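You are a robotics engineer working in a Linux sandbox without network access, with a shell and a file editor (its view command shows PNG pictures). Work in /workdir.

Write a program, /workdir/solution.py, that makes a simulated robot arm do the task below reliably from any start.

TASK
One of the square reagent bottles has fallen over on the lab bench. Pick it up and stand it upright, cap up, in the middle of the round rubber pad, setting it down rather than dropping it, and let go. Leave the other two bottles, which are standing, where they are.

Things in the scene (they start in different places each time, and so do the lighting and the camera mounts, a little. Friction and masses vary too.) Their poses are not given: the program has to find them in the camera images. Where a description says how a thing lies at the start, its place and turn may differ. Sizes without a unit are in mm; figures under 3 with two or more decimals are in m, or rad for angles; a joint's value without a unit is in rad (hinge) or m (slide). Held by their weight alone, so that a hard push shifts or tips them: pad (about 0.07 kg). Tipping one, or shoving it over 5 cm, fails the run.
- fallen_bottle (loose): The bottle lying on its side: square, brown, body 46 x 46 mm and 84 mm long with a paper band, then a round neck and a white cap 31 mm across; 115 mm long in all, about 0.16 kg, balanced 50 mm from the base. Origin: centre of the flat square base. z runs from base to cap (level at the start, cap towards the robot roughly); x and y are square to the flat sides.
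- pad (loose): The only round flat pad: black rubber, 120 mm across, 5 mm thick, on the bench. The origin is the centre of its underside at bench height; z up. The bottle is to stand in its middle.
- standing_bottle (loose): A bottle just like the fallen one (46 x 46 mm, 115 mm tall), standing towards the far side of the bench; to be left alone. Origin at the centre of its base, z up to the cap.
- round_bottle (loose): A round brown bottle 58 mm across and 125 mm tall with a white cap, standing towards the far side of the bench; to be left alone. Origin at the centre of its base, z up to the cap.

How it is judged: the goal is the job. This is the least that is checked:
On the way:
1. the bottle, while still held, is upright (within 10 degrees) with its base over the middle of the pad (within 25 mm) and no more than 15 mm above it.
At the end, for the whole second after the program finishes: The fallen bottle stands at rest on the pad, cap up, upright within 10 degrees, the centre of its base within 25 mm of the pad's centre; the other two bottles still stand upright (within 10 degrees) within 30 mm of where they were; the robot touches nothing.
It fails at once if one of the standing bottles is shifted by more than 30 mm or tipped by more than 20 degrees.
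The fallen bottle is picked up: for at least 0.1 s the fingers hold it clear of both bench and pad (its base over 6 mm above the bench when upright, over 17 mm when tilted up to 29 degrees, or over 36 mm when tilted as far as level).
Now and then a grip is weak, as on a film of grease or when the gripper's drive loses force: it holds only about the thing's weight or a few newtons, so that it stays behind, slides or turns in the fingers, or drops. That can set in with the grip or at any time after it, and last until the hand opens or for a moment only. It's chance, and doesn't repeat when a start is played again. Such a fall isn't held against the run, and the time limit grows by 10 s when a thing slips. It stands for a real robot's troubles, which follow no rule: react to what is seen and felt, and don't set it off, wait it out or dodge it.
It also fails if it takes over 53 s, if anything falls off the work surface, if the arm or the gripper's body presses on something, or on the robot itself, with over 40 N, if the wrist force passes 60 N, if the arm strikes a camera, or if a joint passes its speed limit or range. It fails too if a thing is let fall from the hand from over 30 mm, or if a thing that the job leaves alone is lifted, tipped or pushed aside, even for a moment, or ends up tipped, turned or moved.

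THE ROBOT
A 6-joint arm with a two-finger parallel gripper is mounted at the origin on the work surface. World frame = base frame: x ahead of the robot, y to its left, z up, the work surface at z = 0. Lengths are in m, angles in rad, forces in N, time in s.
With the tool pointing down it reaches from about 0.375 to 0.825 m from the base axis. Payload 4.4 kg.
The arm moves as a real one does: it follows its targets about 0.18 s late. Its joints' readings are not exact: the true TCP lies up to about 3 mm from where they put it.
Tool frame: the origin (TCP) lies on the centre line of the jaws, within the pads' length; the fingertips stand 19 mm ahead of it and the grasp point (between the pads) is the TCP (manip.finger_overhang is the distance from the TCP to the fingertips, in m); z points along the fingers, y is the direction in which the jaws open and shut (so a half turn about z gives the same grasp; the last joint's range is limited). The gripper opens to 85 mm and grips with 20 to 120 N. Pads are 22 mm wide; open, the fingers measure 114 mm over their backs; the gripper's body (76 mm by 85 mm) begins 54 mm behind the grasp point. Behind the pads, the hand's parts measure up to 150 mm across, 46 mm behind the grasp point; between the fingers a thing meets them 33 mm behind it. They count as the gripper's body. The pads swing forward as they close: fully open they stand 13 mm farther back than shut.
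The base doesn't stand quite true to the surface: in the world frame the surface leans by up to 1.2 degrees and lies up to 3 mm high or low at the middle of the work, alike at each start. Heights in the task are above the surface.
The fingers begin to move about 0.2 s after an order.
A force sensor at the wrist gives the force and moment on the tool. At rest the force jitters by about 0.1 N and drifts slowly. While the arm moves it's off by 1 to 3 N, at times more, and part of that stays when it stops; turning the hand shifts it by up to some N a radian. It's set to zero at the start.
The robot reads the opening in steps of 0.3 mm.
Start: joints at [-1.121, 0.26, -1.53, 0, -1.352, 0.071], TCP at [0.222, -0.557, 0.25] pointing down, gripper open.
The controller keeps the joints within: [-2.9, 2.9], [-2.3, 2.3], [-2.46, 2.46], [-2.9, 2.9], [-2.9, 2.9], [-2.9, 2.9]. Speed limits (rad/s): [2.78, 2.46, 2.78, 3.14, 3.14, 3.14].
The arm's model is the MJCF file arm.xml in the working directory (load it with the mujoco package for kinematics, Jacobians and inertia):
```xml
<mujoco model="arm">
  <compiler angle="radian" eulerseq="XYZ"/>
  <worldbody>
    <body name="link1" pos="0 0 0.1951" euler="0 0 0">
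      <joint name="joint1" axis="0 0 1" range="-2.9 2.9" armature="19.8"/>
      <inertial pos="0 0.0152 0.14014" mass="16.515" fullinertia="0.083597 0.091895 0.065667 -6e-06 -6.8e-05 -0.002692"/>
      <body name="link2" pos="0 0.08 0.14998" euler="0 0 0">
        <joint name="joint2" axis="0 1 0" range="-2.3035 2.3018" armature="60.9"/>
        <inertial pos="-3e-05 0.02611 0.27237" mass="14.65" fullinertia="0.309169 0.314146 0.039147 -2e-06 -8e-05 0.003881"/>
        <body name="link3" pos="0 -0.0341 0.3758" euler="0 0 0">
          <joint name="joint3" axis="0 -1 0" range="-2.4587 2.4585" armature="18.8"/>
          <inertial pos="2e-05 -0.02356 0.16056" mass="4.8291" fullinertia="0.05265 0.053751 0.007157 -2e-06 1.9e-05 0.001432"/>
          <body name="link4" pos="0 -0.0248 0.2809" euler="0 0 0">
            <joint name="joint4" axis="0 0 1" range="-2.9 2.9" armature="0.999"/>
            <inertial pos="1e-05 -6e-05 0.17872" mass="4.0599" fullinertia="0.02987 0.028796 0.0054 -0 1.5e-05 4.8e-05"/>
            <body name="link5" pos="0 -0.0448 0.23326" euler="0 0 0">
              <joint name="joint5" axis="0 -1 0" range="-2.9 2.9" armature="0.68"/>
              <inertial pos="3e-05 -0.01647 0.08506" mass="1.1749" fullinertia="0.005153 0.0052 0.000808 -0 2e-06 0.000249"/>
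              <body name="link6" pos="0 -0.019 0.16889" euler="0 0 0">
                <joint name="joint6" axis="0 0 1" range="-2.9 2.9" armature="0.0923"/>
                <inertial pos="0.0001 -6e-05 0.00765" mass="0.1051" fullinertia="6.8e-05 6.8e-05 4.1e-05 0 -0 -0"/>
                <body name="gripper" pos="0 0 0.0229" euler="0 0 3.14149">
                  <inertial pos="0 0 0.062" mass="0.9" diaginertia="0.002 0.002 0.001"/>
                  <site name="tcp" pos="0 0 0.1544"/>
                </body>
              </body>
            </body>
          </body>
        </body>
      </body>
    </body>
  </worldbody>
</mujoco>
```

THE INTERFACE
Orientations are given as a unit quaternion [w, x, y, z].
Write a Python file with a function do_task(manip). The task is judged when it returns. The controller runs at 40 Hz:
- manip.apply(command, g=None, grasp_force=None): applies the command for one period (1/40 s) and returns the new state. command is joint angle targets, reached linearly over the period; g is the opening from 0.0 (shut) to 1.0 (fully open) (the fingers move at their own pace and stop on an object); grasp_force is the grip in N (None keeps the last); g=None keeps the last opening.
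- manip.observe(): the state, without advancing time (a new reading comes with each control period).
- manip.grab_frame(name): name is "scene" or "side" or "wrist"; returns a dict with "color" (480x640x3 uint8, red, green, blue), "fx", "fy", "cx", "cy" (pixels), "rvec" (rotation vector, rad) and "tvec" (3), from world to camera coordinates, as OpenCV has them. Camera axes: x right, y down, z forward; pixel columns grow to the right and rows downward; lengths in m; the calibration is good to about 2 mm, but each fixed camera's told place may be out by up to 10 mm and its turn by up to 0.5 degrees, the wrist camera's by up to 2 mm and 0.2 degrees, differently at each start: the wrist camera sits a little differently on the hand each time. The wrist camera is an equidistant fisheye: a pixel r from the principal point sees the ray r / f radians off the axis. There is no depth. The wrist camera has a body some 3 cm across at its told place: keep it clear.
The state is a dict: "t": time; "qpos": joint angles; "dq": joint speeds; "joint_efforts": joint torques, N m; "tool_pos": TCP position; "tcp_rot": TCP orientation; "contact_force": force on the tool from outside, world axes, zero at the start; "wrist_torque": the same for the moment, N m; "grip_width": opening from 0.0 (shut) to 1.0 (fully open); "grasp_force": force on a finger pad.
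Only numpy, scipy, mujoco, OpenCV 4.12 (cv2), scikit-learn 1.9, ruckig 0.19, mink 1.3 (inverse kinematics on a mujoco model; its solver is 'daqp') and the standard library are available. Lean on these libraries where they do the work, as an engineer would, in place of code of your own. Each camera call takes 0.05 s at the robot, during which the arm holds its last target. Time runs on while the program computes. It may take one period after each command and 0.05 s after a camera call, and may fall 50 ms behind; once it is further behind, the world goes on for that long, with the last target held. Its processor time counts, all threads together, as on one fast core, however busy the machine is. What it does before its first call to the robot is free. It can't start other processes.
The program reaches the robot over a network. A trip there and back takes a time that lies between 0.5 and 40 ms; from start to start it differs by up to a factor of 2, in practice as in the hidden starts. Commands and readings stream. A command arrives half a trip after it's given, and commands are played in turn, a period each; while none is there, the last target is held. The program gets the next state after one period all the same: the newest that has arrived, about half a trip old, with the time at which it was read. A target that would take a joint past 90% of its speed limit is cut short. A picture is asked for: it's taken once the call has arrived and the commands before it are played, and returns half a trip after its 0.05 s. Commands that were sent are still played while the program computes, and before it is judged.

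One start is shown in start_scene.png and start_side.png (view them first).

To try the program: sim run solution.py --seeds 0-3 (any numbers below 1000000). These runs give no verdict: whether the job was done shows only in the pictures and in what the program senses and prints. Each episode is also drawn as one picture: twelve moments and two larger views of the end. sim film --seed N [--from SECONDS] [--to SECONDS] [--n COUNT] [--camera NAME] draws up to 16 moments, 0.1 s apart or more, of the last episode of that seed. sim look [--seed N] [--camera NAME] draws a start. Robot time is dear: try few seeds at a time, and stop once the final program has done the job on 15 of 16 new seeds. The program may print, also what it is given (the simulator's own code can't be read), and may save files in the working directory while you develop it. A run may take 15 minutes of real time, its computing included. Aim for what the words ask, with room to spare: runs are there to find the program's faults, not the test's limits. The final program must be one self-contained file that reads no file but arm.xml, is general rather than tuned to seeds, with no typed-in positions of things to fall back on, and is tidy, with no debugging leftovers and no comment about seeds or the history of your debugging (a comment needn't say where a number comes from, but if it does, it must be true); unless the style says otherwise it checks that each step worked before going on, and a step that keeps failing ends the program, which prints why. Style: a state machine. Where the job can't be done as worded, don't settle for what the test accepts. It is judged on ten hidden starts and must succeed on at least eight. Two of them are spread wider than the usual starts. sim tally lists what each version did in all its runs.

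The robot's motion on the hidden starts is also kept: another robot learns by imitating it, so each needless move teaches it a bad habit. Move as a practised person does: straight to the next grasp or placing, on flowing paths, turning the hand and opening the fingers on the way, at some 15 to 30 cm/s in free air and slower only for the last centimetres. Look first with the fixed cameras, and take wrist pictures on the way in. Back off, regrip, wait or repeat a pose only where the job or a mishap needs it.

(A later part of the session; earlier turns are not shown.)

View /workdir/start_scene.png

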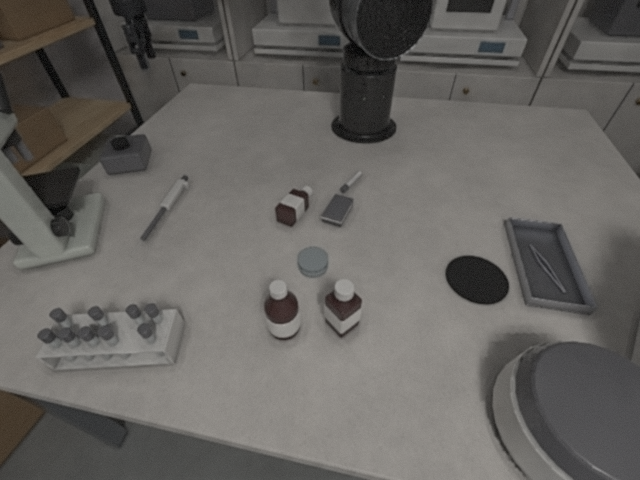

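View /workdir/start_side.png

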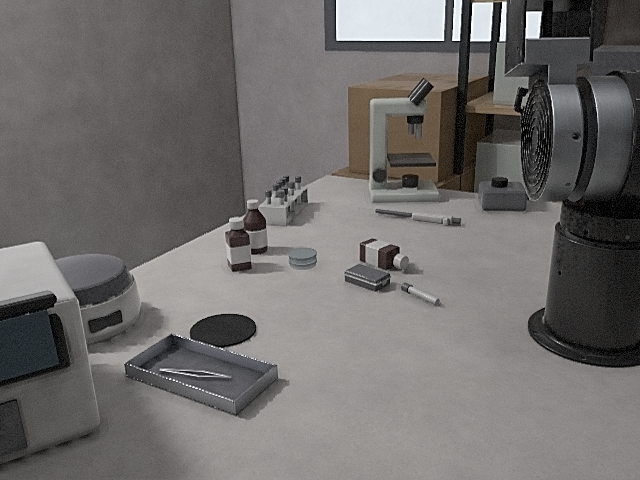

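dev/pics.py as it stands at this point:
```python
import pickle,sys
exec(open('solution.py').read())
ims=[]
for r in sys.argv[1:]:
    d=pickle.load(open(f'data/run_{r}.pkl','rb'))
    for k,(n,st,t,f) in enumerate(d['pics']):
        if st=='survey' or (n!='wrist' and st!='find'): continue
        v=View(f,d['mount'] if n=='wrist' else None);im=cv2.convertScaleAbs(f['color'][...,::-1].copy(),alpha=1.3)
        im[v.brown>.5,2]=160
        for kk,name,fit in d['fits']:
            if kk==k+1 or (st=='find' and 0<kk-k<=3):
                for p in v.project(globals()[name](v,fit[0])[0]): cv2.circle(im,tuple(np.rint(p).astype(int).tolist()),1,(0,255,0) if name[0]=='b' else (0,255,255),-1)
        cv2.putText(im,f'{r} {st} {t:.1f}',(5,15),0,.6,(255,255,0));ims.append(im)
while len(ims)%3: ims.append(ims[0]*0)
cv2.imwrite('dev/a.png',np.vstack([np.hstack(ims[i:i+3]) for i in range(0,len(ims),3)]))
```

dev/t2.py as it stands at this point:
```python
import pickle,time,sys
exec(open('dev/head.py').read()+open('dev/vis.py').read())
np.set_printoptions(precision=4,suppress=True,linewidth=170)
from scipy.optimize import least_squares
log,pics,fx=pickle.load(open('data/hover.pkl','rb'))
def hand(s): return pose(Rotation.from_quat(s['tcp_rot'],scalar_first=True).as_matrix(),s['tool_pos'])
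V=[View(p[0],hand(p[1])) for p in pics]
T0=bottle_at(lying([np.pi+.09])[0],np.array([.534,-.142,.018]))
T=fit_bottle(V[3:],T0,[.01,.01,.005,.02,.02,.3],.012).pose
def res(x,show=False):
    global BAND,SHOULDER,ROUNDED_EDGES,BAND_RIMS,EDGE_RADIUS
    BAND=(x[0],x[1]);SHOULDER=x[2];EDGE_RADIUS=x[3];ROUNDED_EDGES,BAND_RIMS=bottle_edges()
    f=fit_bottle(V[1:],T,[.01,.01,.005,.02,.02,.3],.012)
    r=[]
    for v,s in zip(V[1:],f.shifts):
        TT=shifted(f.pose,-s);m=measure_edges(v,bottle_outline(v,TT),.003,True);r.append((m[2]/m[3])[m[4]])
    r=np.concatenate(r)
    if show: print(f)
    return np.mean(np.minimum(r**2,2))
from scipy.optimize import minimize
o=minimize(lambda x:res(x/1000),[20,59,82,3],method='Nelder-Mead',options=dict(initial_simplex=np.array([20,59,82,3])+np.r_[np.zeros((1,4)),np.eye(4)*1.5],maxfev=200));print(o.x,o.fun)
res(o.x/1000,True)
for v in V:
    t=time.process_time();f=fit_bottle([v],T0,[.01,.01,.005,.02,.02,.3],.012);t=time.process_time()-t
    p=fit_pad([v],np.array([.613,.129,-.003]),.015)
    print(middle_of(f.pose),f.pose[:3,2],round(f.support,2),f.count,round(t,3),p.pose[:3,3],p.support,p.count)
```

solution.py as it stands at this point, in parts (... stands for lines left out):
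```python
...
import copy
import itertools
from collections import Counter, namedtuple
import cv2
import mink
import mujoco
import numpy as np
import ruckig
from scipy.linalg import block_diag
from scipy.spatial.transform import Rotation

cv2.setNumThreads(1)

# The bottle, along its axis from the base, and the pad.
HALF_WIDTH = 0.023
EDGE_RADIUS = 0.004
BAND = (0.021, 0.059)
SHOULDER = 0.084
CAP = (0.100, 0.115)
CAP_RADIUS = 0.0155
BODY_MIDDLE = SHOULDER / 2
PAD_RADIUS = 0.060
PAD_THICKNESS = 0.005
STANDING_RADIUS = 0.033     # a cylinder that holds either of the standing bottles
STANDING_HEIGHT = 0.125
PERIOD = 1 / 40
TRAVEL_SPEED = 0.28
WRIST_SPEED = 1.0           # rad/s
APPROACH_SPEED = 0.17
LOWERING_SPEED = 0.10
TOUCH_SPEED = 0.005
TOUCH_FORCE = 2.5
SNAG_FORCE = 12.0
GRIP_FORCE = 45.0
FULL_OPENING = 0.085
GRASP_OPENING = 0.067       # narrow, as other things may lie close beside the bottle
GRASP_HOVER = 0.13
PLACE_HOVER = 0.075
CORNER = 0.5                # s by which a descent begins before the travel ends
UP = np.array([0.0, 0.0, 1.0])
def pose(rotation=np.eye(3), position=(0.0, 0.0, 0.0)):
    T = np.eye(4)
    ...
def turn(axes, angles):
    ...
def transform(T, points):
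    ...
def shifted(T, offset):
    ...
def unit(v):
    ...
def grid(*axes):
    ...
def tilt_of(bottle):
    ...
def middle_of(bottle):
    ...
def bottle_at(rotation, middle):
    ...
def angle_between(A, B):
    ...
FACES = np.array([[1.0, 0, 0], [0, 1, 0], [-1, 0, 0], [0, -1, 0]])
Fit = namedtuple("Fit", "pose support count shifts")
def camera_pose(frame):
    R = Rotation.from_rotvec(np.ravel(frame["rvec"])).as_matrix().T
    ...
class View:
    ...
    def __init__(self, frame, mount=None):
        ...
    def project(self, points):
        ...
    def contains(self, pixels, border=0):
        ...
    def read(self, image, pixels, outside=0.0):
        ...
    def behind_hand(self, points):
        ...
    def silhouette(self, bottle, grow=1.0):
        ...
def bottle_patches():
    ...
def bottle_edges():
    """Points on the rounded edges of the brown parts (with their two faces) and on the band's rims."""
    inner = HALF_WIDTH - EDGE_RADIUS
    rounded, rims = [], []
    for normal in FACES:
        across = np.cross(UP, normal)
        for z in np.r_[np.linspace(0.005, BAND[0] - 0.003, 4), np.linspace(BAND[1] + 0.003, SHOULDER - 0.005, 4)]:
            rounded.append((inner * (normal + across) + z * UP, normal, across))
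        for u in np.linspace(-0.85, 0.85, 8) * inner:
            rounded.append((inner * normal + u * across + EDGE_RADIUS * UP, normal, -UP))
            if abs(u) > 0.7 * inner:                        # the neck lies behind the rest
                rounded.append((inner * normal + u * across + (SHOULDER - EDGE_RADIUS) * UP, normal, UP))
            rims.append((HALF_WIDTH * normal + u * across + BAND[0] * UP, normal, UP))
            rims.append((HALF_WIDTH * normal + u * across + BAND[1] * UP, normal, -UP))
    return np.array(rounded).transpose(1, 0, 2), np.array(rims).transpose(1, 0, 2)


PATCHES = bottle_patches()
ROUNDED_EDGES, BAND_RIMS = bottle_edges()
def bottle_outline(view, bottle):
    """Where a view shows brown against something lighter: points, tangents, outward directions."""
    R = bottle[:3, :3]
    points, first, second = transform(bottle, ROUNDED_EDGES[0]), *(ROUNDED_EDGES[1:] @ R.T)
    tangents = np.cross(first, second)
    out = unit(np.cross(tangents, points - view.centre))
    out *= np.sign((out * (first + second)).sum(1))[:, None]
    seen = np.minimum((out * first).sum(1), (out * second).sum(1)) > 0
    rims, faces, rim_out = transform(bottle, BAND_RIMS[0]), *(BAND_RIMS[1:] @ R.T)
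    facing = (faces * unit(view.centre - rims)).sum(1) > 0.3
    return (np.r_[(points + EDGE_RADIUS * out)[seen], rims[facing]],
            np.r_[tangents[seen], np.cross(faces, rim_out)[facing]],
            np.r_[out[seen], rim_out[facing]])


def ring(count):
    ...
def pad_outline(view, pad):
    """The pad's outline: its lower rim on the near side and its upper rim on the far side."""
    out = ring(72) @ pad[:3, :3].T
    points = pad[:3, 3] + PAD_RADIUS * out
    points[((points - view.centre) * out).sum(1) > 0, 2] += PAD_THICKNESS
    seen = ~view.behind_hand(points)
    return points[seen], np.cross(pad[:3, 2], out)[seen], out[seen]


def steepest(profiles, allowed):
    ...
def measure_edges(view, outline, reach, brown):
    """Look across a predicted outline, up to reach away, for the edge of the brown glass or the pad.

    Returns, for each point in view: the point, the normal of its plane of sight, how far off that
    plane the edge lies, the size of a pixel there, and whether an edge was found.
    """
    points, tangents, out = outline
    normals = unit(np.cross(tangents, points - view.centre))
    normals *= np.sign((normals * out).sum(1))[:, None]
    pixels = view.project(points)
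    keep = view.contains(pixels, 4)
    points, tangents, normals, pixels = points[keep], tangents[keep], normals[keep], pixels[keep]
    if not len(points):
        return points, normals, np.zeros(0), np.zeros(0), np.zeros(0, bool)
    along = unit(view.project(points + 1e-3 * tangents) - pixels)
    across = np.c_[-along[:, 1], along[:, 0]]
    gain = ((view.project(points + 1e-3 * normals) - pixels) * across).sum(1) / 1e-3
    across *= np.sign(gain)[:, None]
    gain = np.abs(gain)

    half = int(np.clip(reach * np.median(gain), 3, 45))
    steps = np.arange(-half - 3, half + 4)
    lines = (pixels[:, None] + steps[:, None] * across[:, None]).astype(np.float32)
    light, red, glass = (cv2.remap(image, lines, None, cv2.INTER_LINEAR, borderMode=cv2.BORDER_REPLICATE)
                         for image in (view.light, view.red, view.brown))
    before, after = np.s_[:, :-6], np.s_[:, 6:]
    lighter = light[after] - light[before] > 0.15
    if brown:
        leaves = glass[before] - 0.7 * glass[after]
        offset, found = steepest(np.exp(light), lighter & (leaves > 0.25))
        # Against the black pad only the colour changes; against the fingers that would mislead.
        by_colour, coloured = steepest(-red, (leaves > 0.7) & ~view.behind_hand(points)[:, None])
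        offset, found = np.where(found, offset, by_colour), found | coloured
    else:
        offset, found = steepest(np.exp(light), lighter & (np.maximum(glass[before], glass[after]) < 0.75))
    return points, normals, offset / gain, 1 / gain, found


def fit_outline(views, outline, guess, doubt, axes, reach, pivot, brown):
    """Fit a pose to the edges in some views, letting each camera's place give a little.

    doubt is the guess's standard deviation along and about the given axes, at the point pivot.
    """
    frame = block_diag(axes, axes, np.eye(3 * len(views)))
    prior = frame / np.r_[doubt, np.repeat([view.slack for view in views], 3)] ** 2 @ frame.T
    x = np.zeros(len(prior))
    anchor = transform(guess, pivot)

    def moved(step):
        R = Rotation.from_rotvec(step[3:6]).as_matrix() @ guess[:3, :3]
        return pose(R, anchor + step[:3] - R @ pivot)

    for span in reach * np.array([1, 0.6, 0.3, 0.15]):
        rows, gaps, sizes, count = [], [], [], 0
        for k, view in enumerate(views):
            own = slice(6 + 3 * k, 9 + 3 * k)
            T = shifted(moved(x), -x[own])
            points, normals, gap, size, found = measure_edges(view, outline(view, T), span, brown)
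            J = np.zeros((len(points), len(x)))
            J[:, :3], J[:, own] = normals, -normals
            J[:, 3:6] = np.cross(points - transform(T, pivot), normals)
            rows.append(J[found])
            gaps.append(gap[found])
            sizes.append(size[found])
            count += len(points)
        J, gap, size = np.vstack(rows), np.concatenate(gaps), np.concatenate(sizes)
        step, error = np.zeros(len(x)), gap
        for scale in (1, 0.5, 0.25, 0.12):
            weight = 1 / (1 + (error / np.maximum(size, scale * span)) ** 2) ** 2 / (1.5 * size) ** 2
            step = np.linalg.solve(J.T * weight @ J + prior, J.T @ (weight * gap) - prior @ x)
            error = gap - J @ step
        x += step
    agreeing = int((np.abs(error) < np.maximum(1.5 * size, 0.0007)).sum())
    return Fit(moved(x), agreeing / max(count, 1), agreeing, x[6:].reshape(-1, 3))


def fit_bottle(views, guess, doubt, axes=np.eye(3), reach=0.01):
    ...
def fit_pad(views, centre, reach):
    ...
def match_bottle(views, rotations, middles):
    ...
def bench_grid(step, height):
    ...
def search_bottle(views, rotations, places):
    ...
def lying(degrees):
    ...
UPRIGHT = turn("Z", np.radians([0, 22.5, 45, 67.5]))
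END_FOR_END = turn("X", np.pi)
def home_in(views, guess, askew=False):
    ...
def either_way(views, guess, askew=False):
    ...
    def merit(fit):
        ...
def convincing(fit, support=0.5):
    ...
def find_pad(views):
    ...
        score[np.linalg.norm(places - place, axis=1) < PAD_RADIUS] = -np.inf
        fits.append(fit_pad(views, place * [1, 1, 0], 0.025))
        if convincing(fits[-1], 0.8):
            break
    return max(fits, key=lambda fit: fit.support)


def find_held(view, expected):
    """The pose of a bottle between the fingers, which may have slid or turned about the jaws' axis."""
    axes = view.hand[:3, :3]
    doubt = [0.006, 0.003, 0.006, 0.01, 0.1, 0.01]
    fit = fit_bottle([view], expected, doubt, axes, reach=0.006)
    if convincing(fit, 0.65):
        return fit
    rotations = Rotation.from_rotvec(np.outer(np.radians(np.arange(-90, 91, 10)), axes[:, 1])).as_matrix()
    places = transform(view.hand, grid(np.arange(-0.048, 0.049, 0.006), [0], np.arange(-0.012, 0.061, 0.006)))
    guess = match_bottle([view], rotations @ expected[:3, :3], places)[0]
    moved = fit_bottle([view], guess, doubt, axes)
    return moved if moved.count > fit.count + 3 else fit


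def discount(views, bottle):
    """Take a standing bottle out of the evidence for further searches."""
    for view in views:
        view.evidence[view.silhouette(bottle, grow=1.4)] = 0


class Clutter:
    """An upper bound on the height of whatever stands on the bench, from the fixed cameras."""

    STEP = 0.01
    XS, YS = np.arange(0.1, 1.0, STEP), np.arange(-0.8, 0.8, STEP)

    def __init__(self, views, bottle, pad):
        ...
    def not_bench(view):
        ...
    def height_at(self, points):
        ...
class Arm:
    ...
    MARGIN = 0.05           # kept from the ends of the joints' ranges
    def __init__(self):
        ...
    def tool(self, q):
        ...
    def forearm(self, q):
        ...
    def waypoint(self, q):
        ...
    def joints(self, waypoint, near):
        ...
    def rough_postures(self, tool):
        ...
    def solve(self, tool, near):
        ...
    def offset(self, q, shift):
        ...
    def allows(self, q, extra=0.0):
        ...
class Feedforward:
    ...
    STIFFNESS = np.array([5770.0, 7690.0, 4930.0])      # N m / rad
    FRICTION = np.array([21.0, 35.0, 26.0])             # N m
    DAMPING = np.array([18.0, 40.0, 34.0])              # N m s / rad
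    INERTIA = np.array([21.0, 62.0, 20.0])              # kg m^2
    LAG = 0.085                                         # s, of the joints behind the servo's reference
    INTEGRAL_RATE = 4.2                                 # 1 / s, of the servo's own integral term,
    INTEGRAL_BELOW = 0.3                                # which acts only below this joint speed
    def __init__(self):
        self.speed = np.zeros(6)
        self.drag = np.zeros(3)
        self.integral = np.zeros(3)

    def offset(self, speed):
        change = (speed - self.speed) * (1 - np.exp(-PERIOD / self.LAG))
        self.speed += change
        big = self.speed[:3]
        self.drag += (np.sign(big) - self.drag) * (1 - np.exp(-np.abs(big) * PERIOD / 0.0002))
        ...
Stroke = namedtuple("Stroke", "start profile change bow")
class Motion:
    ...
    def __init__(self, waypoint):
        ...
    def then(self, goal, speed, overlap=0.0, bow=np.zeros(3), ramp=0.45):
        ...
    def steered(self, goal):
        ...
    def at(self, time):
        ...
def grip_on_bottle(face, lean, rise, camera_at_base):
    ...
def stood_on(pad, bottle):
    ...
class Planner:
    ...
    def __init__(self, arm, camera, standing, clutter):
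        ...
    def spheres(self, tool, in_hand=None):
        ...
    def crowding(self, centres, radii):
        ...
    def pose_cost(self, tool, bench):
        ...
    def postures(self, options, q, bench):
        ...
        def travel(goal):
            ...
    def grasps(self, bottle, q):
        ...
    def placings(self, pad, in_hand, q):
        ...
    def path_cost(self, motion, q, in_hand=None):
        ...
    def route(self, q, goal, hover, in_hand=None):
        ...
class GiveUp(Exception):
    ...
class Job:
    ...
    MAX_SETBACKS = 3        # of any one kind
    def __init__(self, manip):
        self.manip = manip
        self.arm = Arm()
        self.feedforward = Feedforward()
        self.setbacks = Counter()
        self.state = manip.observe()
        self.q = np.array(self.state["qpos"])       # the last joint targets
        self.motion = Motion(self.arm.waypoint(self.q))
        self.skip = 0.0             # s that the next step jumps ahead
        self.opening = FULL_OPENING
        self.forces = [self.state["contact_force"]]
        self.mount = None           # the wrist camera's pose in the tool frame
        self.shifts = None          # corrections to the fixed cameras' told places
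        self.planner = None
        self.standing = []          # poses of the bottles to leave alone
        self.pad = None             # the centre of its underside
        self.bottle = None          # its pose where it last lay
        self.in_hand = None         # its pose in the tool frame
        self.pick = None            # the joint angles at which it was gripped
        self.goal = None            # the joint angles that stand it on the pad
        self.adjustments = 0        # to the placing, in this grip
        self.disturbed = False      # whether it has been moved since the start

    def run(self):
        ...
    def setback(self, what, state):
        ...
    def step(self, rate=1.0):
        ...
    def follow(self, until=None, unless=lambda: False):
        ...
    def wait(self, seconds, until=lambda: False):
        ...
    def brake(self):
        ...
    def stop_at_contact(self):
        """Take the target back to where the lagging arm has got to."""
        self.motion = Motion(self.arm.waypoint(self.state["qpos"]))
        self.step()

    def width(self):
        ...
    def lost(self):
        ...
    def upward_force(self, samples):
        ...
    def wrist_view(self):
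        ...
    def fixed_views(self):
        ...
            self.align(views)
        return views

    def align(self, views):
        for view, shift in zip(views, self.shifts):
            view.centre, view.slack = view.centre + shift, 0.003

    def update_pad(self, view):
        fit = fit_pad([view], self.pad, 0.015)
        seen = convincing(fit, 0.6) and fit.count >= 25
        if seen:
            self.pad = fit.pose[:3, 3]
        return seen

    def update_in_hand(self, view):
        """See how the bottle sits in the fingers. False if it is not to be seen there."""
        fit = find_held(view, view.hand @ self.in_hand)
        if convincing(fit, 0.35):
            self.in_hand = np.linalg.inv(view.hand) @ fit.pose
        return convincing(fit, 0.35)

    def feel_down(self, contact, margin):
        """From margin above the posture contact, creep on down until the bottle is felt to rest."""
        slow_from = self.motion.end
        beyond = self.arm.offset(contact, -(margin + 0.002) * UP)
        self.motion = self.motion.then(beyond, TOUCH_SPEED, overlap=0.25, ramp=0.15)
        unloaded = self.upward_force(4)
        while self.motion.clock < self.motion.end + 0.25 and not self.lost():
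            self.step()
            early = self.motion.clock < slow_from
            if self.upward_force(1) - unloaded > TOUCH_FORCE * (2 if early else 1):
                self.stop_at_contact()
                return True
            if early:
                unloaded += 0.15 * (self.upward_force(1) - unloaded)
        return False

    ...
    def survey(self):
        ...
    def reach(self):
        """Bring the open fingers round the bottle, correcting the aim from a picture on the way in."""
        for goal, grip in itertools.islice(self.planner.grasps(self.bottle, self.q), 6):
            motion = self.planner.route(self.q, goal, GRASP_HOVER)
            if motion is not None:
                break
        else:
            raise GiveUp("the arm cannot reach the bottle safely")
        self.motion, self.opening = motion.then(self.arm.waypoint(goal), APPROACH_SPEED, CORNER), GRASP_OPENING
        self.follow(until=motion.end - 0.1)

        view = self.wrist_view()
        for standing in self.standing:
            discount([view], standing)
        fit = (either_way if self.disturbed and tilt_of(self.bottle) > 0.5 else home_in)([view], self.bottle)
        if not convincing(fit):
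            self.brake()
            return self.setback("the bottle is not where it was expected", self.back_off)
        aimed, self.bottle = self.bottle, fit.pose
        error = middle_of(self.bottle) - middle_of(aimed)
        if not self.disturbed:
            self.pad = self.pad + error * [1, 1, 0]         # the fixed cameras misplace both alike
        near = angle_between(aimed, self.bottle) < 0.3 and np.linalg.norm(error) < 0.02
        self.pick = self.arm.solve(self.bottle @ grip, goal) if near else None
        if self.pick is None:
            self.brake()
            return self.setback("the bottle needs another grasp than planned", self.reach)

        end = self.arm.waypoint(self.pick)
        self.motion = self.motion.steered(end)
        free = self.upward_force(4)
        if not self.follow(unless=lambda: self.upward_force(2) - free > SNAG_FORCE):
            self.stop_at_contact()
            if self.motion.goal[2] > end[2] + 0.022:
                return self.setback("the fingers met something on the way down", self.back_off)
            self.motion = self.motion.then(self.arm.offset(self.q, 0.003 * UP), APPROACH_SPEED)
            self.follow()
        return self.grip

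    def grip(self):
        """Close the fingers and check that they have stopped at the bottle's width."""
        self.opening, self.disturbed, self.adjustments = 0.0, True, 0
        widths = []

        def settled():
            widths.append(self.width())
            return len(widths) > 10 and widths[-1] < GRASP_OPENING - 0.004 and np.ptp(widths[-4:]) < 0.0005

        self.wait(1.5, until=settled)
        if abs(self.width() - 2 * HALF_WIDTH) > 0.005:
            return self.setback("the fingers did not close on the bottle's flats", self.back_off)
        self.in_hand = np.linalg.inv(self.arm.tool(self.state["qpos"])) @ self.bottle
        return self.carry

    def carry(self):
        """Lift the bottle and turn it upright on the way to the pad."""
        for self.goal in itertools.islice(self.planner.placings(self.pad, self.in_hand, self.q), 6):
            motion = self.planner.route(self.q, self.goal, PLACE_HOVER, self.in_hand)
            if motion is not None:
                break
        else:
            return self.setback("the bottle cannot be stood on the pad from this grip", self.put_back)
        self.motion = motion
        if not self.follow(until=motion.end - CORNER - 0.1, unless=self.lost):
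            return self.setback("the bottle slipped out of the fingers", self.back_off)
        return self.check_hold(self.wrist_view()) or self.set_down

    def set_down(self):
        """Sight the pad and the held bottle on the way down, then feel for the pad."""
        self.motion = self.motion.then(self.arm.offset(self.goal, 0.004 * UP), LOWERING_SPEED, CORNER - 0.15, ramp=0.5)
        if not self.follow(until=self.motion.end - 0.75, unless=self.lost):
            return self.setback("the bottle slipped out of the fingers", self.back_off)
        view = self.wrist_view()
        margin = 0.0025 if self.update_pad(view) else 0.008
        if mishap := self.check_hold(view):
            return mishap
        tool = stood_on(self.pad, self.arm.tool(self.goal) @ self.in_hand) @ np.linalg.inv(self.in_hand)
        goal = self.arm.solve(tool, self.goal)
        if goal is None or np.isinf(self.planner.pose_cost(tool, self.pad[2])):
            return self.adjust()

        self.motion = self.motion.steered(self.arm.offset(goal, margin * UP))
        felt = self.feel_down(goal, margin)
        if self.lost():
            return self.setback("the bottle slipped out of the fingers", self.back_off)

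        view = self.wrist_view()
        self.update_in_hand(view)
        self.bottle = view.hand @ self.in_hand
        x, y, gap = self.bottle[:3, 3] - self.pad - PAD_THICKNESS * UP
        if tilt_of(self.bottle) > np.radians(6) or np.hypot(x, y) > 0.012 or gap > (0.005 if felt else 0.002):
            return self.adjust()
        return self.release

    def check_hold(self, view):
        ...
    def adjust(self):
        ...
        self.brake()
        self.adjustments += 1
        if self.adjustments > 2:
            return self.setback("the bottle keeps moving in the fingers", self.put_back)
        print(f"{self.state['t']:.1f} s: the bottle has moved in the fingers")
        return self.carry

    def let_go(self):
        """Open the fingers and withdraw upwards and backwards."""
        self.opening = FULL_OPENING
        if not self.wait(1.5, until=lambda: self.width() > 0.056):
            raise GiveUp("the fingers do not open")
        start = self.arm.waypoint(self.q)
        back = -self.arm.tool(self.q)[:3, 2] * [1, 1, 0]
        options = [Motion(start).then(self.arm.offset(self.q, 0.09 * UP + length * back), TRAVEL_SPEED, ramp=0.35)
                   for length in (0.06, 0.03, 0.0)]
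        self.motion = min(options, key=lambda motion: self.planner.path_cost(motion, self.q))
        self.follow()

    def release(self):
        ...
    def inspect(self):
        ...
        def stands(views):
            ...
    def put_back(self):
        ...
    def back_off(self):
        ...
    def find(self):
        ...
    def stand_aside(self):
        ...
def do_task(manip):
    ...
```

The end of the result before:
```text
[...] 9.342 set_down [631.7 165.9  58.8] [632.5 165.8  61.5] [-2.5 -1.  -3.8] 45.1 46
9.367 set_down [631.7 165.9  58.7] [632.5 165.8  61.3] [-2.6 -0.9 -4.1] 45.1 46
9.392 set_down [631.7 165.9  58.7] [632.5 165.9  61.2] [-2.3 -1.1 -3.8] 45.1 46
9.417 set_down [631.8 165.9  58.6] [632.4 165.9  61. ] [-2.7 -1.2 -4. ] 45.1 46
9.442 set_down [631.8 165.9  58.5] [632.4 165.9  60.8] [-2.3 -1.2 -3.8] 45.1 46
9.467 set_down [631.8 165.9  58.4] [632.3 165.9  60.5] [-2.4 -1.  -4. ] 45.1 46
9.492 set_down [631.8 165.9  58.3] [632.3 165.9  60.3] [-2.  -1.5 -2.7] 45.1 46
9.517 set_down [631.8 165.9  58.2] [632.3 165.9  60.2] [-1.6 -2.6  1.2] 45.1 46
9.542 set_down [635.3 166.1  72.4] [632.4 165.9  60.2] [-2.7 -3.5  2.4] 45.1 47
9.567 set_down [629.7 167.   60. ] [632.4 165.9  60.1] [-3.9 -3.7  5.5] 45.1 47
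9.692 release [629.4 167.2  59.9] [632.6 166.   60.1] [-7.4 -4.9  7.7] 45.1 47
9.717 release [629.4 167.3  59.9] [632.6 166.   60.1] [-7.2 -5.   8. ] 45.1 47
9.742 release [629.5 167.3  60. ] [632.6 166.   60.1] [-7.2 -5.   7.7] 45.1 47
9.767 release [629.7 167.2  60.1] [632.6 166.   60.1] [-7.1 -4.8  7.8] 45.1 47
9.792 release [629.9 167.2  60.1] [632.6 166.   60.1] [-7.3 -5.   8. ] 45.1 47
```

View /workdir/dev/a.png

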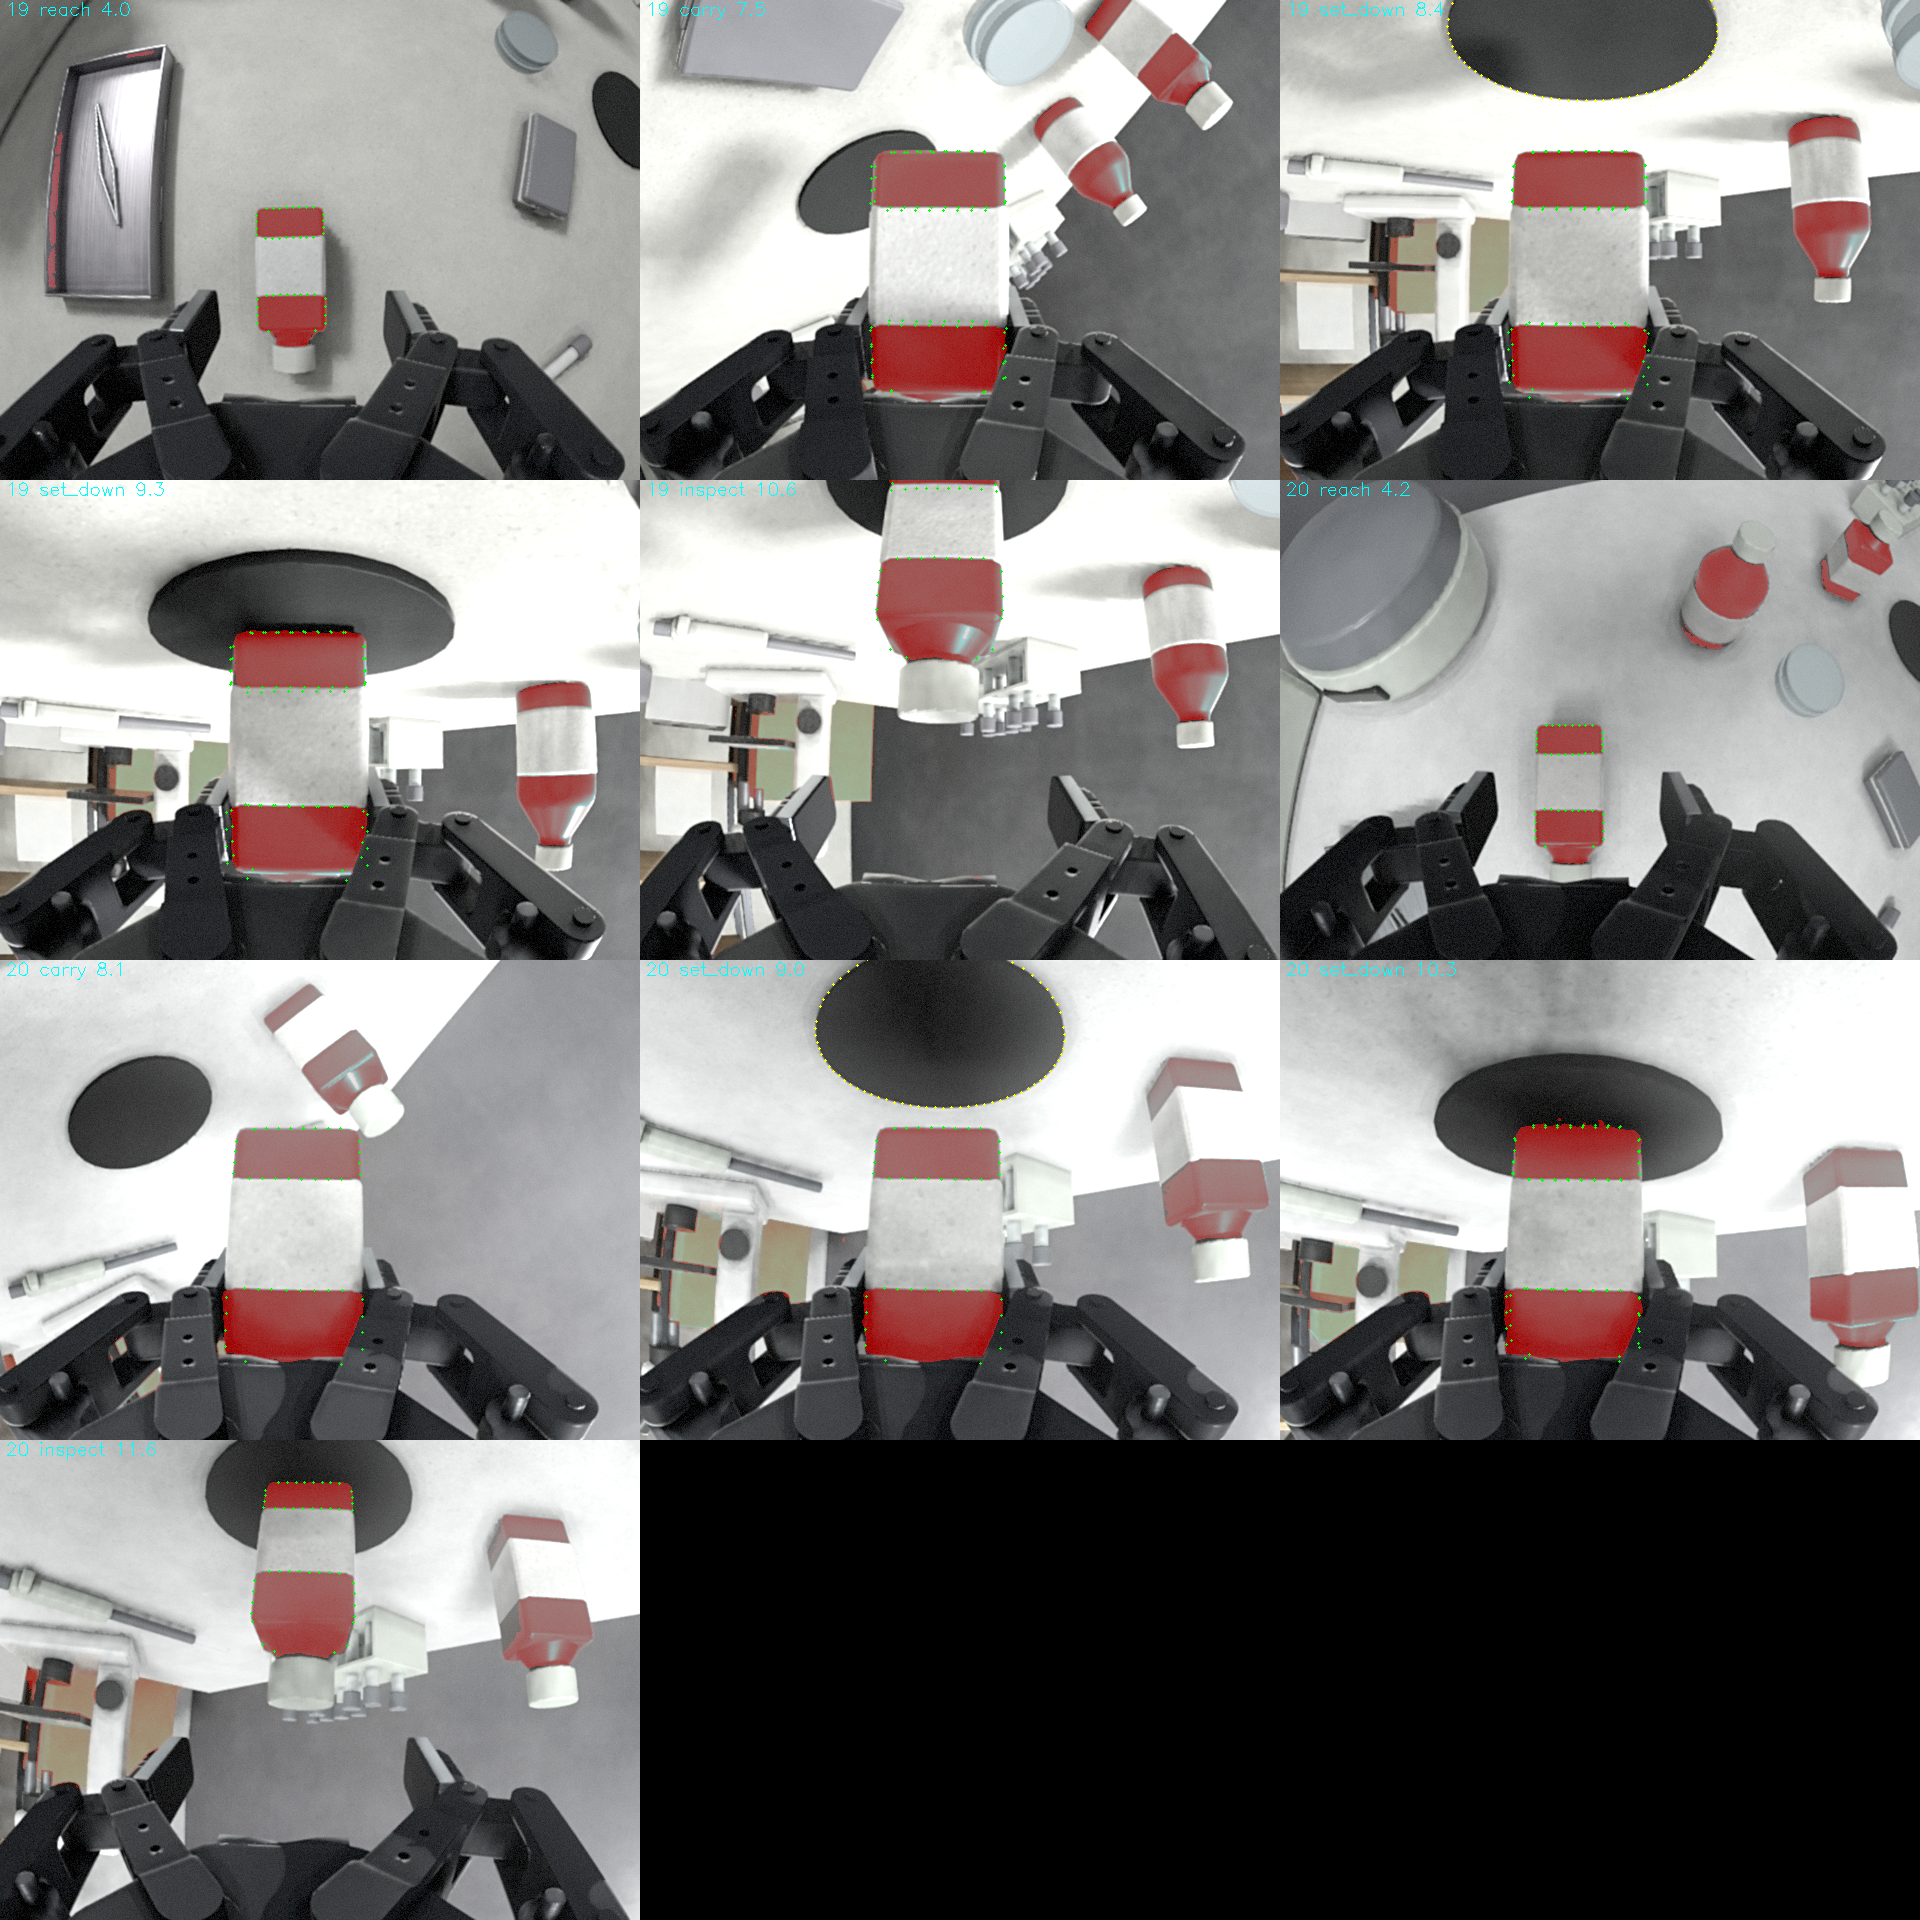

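```bash
cd /workdir; python - <<'E'
exec(open('dev/ed.py').read())
rep("    seen = np.minimum((out * first).sum(1), (out * second).sum(1)) > 0\n","    seen = np.minimum((out * first).sum(1), (out * second).sum(1)) > 0\n    if view.hand is not None:\n        seen &= np.linalg.norm(points - view.hand[:3, 3], axis=1) > 0.06 * view.behind_hand(points)\n")
rep("rims.append((HALF_WIDTH * normal + u * across + BAND[0]","rims.append((BAND_HALF_WIDTH * normal + u * across + BAND[0]")
rep("rims.append((HALF_WIDTH * normal + u * across + BAND[1]","rims.append((BAND_HALF_WIDTH * normal + u * across + BAND[1]")
rep("SHOULDER = 0.084","BAND_HALF_WIDTH = 0.0235\nSHOULDER = 0.084")
save()
E
cat > dev/geo.py <<'E'
import pickle,sys
exec(open('solution.py').read())
np.set_printoptions(precision=2,suppress=True,linewidth=190)
from scipy.optimize import minimize
items=[]
for r in (18,19,20,21):
    d=pickle.load(open(f'data/run_{r}.pkl','rb'));fits={}
    for k,n,f in d['fits']:
        if n[0]=='b': fits.setdefault(k,f[0])
    ih=np.linalg.inv(Arm().tool([s for q,g,s,n in d['log'] if n=='grip'][-1]['qpos']))@fits[4]
    for k,(n,st,t,f) in enumerate(d['pics']):
        if st=='survey': continue
        v=View(f,d['mount']);items.append((r,st,v,v.hand@ih if st in('carry','set_down') else fits[k+1],ih))
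def res(x,show=False):
    global BAND,SHOULDER,ROUNDED_EDGES,BAND_RIMS,EDGE_RADIUS,BAND_HALF_WIDTH
    x=x/1000;BAND=(x[0],x[1]);SHOULDER=x[2];EDGE_RADIUS=x[3];BAND_HALF_WIDTH=x[4];ROUNDED_EDGES,BAND_RIMS=bottle_edges();R=[]
    for r,st,v,T,ih in items:
        f=fit_bottle([v],T,[.006]*3+[.005]*3,reach=.006);TT=shifted(f.pose,-f.shifts[0])
        m=measure_edges(v,bottle_outline(v,TT),.002,True);R.append((m[2]/m[3])[m[4]])
        if show:
            g=fit_bottle([v],T,[.006,.003,.006,.01,.1,.01],v.hand[:3,:3],reach=.006)
            print(r,st,round(f.support,2),f.count,v.hand[:3,:3].T@(f.pose[:3,3]-T[:3,3])*1000,R[-1].std().round(2),'loose',g.count,np.degrees(angle_between(g.pose,T)).round(1))
    return np.mean(np.minimum(np.concatenate(R)**2,2))
x0=np.array([21,59,84,4,23.5]);print(res(x0,True))
o=minimize(res,x0,method='Nelder-Mead',options=dict(initial_simplex=x0+np.r_[np.zeros((1,5)),-np.eye(5)*.7],maxfev=200));print(o.x,o.fun);res(o.x,True)
E
OMP_NUM_THREADS=1 python dev/geo.py
```

```text
18 reach 0.83 43 [-0.09  0.01  0.12] 0.71 loose 44 0.5
18 set_down 1.0 32 [-0.22  1.08 -1.11] 0.21 loose 32 1.1
18 set_down 0.81 26 [-0.56  1.13 -0.91] 1.25 loose 27 1.7
18 inspect 0.8 37 [-0.25  0.04  0.51] 0.73 loose 37 0.5
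19 reach 0.9 38 [-0.08 -0.05  0.75] 0.46 loose 38 0.2
19 carry 0.72 23 [ 0.87 -0.2  -2.96] 1.55 loose 24 3.5
19 set_down 0.75 24 [ 0.42  0.68 -2.17] 1.04 loose 28 3.1
19 set_down 0.66 21 [ 0.97 -0.43 -3.27] 1.52 loose 24 3.9
19 inspect 0.58 19 [-0.26 -0.01  0.19] 0.73 loose 20 3.7
20 reach 1.0 42 [-0.17 -0.02  0.34] 0.25 loose 41 1.0
20 carry 1.0 32 [ 0.89 -0.8  -0.5 ] 0.36 loose 32 0.8
20 set_down 1.0 32 [ 1.08 -0.78 -0.67] 0.43 loose 31 1.9
20 set_down 0.66 21 [ 0.93 -1.14 -0.55] 1.33 loose 21 2.4
20 inspect 0.83 38 [-0.3   0.03 -0.09] 0.45 loose 40 0.6
21 reach 1.0 42 [-0.11 -0.    0.23] 0.17 loose 42 0.3
21 carry 1.0 32 [-0.01  0.5  -1.34] 0.27 loose 32 1.2
21 set_down 0.88 28 [ 0.25  0.37 -1.69] 0.51 loose 32 1.7
21 set_down 0.91 29 [-0.4   0.36 -0.94] 1.19 loose 29 0.5
21 inspect 0.83 38 [-0.17  0.03  0.3 ] 0.59 loose 37 0.5
0.3104564491442154
[21.09 58.98 83.85  3.86 23.44] 0.27050223010045454
18 reach 0.79 41 [-0.    0.12 -0.14] 0.67 loose 43 0.3
18 set_down 1.0 32 [-0.14  1.09 -1.23] 0.2 loose 32 0.4
18 set_down 0.75 24 [-0.41  0.92 -1.22] 1.37 loose 27 2.1
18 inspect 0.78 36 [-0.22 -0.01  0.06] 0.65 loose 36 0.4
19 reach 0.93 39 [-0.09 -0.01  0.21] 0.45 loose 30 1.6
19 carry 0.59 19 [ 1.2  -0.32 -3.62] 1.29 loose 24 4.3
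19 set_down 0.75 24 [ 0.38 -0.18 -2.17] 1.03 loose 28 3.9
19 set_down 0.69 22 [ 1.1  -0.51 -3.56] 1.04 loose 24 5.5
19 inspect 0.55 18 [-0.21 -0.01  0.33] 0.76 loose 21 4.1
20 reach 1.0 42 [-0.1   0.    0.22] 0.26 loose 41 0.8
20 carry 1.0 32 [ 0.97 -0.79 -0.6 ] 0.43 loose 31 0.2
20 set_down 0.97 31 [ 1.09 -0.77 -0.68] 0.39 loose 32 1.2
20 set_down 0.62 20 [ 1.01 -1.18 -0.74] 1.29 loose 24 1.6
20 inspect 0.85 39 [-0.25  0.04 -0.1 ] 0.43 loose 39 0.5
21 reach 1.0 42 [-0.07  0.01  0.14] 0.17 loose 42 0.1
21 carry 1.0 32 [ 0.04  0.51 -1.43] 0.33 loose 32 0.4
21 set_down 1.0 32 [ 0.04  0.37 -1.4 ] 0.39 loose 32 1.2
21 set_down 0.88 28 [-0.29  0.3  -1.16] 1.03 loose 29 0.8
21 inspect 0.76 35 [-0.16  0.02  0.34] 0.66 loose 37 1.1
```

```bash
cd /workdir; python - <<'E'
exec(open('dev/ed.py').read())
rep('''    """Where a view shows brown against something lighter: points, tangents, outward directions."""''','''    """Where a view shows the brown parts' edges: points, tangents, outward directions and vagueness."""''')
rep('''            np.r_[out[seen], rim_out[facing]])''','''            np.r_[out[seen], rim_out[facing]],
            np.r_[np.full(seen.sum(), 0.0008), np.full(facing.sum(), 0.0003)])  # rounded edges catch the light''')
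rep("np.cross(pad[:3, 2], out)[seen], out[seen]","np.cross(pad[:3, 2], out)[seen], out[seen], np.full(seen.sum(), 0.0003)")
rep("    points, tangents, out = outline\n","    points, tangents, out, vagueness = outline\n")
rep("offset / gain, 1 / gain, found","offset / gain, np.maximum(1 / gain, vagueness[keep]), found")
rep("the size of a pixel there,","how finely that can be told,")
rep("np.maximum(1.5 * size, 0.0007)","1.6 * size")
between("def find_held","def discount",'''def find_held(view, expected):
    """Fit a bottle between the fingers. Returns the fit and whether it has clearly slid or turned."""
    axes = view.hand[:3, :3]

    def fit_from(guess, give):
        grip = transform(np.linalg.inv(guess), view.hand[:3, 3])
        return fit_outline([view], bottle_outline, guess, [0.003, 0.003, 0.003, 0.01, give, 0.01], axes,
                           0.007, grip, True)

    fit = fit_from(expected, 0.1)
    if not convincing(fit, 0.75):
        rotations = Rotation.from_rotvec(np.outer(np.radians(np.arange(-90, 91, 10)), axes[:, 1])).as_matrix()
        places = transform(view.hand, grid(np.arange(-0.048, 0.049, 0.006), [0], np.arange(-0.012, 0.061, 0.006)))
        other = fit_from(match_bottle([view], rotations @ expected[:3, :3], places)[0], 0.1)
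        fit = fit_from(other.pose, 0.1) if other.count > fit.count + 3 else fit
    slid = np.linalg.norm(middle_of(fit.pose) - middle_of(expected))
    if slid > 0.007 or angle_between(fit.pose, expected) > np.radians(5):
        return fit, True
    return fit_from(expected, 0.01), False


''')
rep('''        self.speed = np.zeros(6)
        self.drag = np.zeros(3)
        self.integral = np.zeros(3)
''','''        self.integral = np.zeros(3)
        self.speed, self.drag = np.zeros(6), np.zeros(3)

    def relax(self):
        """Stop driving the joints against their friction."""
        self.speed, self.drag = np.zeros(6), np.zeros(3)
''')
rep('''        self.motion = Motion(self.arm.waypoint(self.state["qpos"]))
        self.step()
''','''        self.q = np.array(self.state["qpos"])
        self.motion = Motion(self.arm.waypoint(self.q))
        self.feedforward.relax()
        self.step()
''')
between("    def update_pad","    def feel_down",'''    def update_pad(self, views):
        fit = fit_pad(views, self.pad, 0.015)
        if not convincing(fit, 0.5) and len(views) > 1:
            return self.update_pad(views[1:])
        if convincing(fit):
            self.pad = fit.pose[:3, 3]
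        return convincing(fit) and fit.count >= 60

    def sight_held(self, view):
        """The bottle's pose in the tool frame, None if it is not seen, and whether it has slipped."""
        fit, slipped = find_held(view, view.hand @ self.in_hand)
        if not convincing(fit, 0.35):
            return None, True
        seen = np.linalg.inv(view.hand) @ fit.pose
        if slipped:
            self.in_hand = seen
        return seen, slipped

''')
between("        return self.check_hold(self.wrist_view())","    def let_go",'''        self.approach_view = self.wrist_view()
        seen, slipped = self.sight_held(self.approach_view)
        return self.after_slip(seen) if slipped else self.set_down

    def set_down(self):
        """Sight the pad and the held bottle on the way down, then feel for the pad."""
        self.motion = self.motion.then(self.arm.offset(self.goal, 0.004 * UP), LOWERING_SPEED, CORNER - 0.15, ramp=0.5)
        if not self.follow(until=self.motion.end - 0.75, unless=self.lost):
            return self.after_drop()
        view = self.wrist_view()
        margin = 0.003 if self.update_pad([self.approach_view, view]) else 0.008
        seen, slipped = self.sight_held(view)
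        if slipped:
            return self.after_slip(seen)
        tool = stood_on(self.pad, self.arm.tool(self.goal) @ seen) @ np.linalg.inv(seen)
        goal = self.arm.solve(tool, self.goal)
        if goal is None or np.isinf(self.planner.pose_cost(tool, self.pad[2])):
            self.brake()
            return self.setback("the pad needs another placing than planned", self.carry)

        self.motion = self.motion.steered(self.arm.offset(goal, margin * UP))
        felt = self.feel_down(goal, margin)
        if self.lost():
            return self.after_drop()
        view = self.wrist_view()
        seen, _ = self.sight_held(view)
        if seen is not None:
            self.bottle = view.hand @ seen
            x, y, gap = self.bottle[:3, 3] - self.pad - PAD_THICKNESS * UP
            if tilt_of(self.bottle) < np.radians(7) and np.hypot(x, y) < 0.012 and gap < (0.006 if felt else 0.002):
                return self.release
        return self.after_slip(seen)

    def after_drop(self):
        return self.setback("the bottle slipped out of the fingers", self.back_off)

    def after_slip(self, seen):
        """The next state when the bottle has moved in the fingers: aim afresh, or take a new grip."""
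        self.brake()
        self.slips += 1
        if self.lost():
            return self.after_drop()
        if seen is None:
            return self.setback("the bottle is not to be seen between the fingers", self.put_back)
        if self.slips > 2:
            return self.setback("the bottle keeps moving in the fingers", self.put_back)
        print(f"{self.state['t']:.1f} s: the bottle has moved in the fingers")
        return self.carry

''')
rep('''            return self.setback("the bottle slipped out of the fingers", self.back_off)
        self.approach_view''','''            return self.after_drop()
        self.approach_view''')
rep("self.adjustments = 0        # to the placing, in this grip","self.approach_view = None   # a wrist picture from the way to the pad\n        self.slips = 0              # in this grip")
rep("self.disturbed, self.adjustments","self.disturbed, self.slips")
rep("            view = self.wrist_view()\n            self.update_in_hand(view)\n","            self.sight_held(self.wrist_view())\n")
save()
E
cat > dev/geo.py <<'E'
import pickle,sys,time
exec(open('solution.py').read())
np.set_printoptions(precision=2,suppress=True,linewidth=190)
rng=np.random.default_rng(0)
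for r in sys.argv[1:]:
    d=pickle.load(open(f'data/run_{r}.pkl','rb'));fits={}
    for k,n,f in d['fits']:
        if n[0]=='b': fits.setdefault(k,f[0])
    W=[(st,View(f,d['mount'])) for n,st,t,f in d['pics'] if st!='survey']
    a=home_in([W[0][1]],fits[2]);print(r,'reach',a.pose[:3,3]*1000,fits[4][:3,3]*1000,a.support)
    ih=np.linalg.inv(Arm().tool([s for q,g,s,n in d['log'] if n=='grip'][-1]['qpos']))@a.pose
    for vs in ([W[1][1]],[W[2][1]],[W[1][1],W[2][1]],[W[3][1]]):
        p=fit_pad(vs,d['pad']+[.004,-.004,.002],.015);print('   pad',p.pose[:3,3]*1000,round(p.support,2),p.count)
    for st,v in W[1:-1]:
        T=v.hand@ih;f,sl=find_held(v,T)
        g=fit_outline([v],bottle_outline,T,[.003]*3+[.01,.1,.01],v.hand[:3,:3],.007,transform(np.linalg.inv(T),v.hand[:3,3]),True)
        out=[]
        for ang,dx,dz in ((10,0,0),(-10,0,0),(30,0,0),(-40,5,5),(0,10,0),(0,0,12),(15,-10,10)):
            E=v.hand@pose(turn('Y',np.radians(ang)),np.array([dx,0,dz])/1000)@ih;t=time.process_time();h,s2=find_held(v,E);t=time.process_time()-t
            out.append((int(s2),round(np.degrees(angle_between(h.pose,T))),round(np.linalg.norm(h.pose[:3,3]-f.pose[:3,3])*1000)))
        print('  ',st,sl,round(f.support,2),f.count,v.hand[:3,:3].T@(f.pose[:3,3]-T[:3,3])*1000,'base z %.1f'%(f.pose[2,3]*1000),'loose %.1f'%np.degrees(angle_between(g.pose,T)),out,round(t,3))
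E
OMP_NUM_THREADS=1 python dev/geo.py 19 20 21
```

```text
19 reach [474.3  262.53  21.96] [474.41 262.59  21.21] 1.0
   pad [ 585.07 -121.76   -8.14] 0.61 44
   pad [ 583.7  -118.87   -6.43] 0.98 46
   pad [ 584.09 -119.54   -6.38] 0.75 89
   pad [ 583.84 -119.89   -5.77] 0.81 58
   carry False 0.75 24 [ 0.94 -0.28 -2.48] base z 82.6 loose 0.5 [(0, 10, 10), (1, 3, 2), (1, 14, 12), (1, 14, 12), (1, 14, 12), (1, 14, 12), (1, 19, 9)] 0.059
   set_down False 0.88 28 [ 0.75  0.69 -2.2 ] base z 57.4 loose 1.5 [(1, 1, 1), (1, 3, 2), (0, 30, 28), (1, 0, 1), (1, 0, 1), (1, 10, 3), (1, 15, 4)] 0.059
   set_down False 0.66 21 [ 0.88 -0.41 -2.5 ] base z 1.1 loose 0.3 [(1, 5, 4), (1, 4, 3), (1, 6, 5), (1, 6, 5), (1, 6, 5), (1, 6, 5), (1, 14, 14)] 0.063
20 reach [664.9 248.7  19.3] [664.95 248.68  19.29] 1.0
   pad [ 642.99 -196.94   -8.6 ] 0.99 71
   pad [ 642.84 -196.11   -6.11] 1.0 60
   pad [ 642.66 -196.02   -6.72] 0.95 126
   pad [ 642.77 -196.91   -5.69] 0.78 56
   carry False 0.94 30 [ 0.82 -0.7  -0.22] base z 128.5 loose 0.3 [(1, 2, 1), (1, 1, 1), (0, 30, 33), (1, 20, 16), (1, 20, 16), (1, 7, 3), (1, 25, 10)] 0.094
   set_down False 0.94 30 [ 0.84 -0.76 -0.17] base z 51.8 loose 1.3 [(1, 3, 2), (1, 0, 0), (0, 30, 29), (1, 32, 9), (1, 32, 9), (1, 6, 3), (1, 29, 11)] 0.085
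   set_down False 0.72 23 [ 0.81 -0.86 -0.2 ] base z 0.2 loose 1.5 [(1, 4, 2), (1, 3, 2), (0, 30, 29), (1, 35, 10), (1, 35, 10), (1, 7, 3), (1, 30, 16)] 0.093
21 reach [580.74 -59.57  16.25] [580.72 -59.56  16.39] 0.9761904761904762
   pad [635.56 166.59  -0.06] 0.74 53
   pad [636.85 169.05  -2.12] 1.0 57
   pad [637.01 169.41  -1.96] 0.8 103
   pad [637.05 169.28  -1.59] 0.79 57
   carry False 1.0 32 [-0.03  0.47 -1.22] base z 76.2 loose 1.1 [(1, 3, 2), (1, 2, 1), (0, 30, 28), (1, 15, 7), (1, 15, 7), (1, 7, 4), (1, 3, 2)] 0.064
   set_down False 1.0 32 [ 0.01  0.34 -1.26] base z 56.1 loose 1.4 [(1, 3, 2), (1, 0, 0), (1, 18, 8), (1, 18, 8), (1, 18, 8), (1, 6, 2), (1, 15, 5)] 0.013
   set_down False 0.94 30 [-0.34  0.38 -1.03] base z 4.5 loose 0.7 [(1, 4, 2), (1, 2, 1), (1, 13, 11), (1, 13, 11), (1, 13, 11), (1, 5, 2), (1, 29, 9)] 0.095
```

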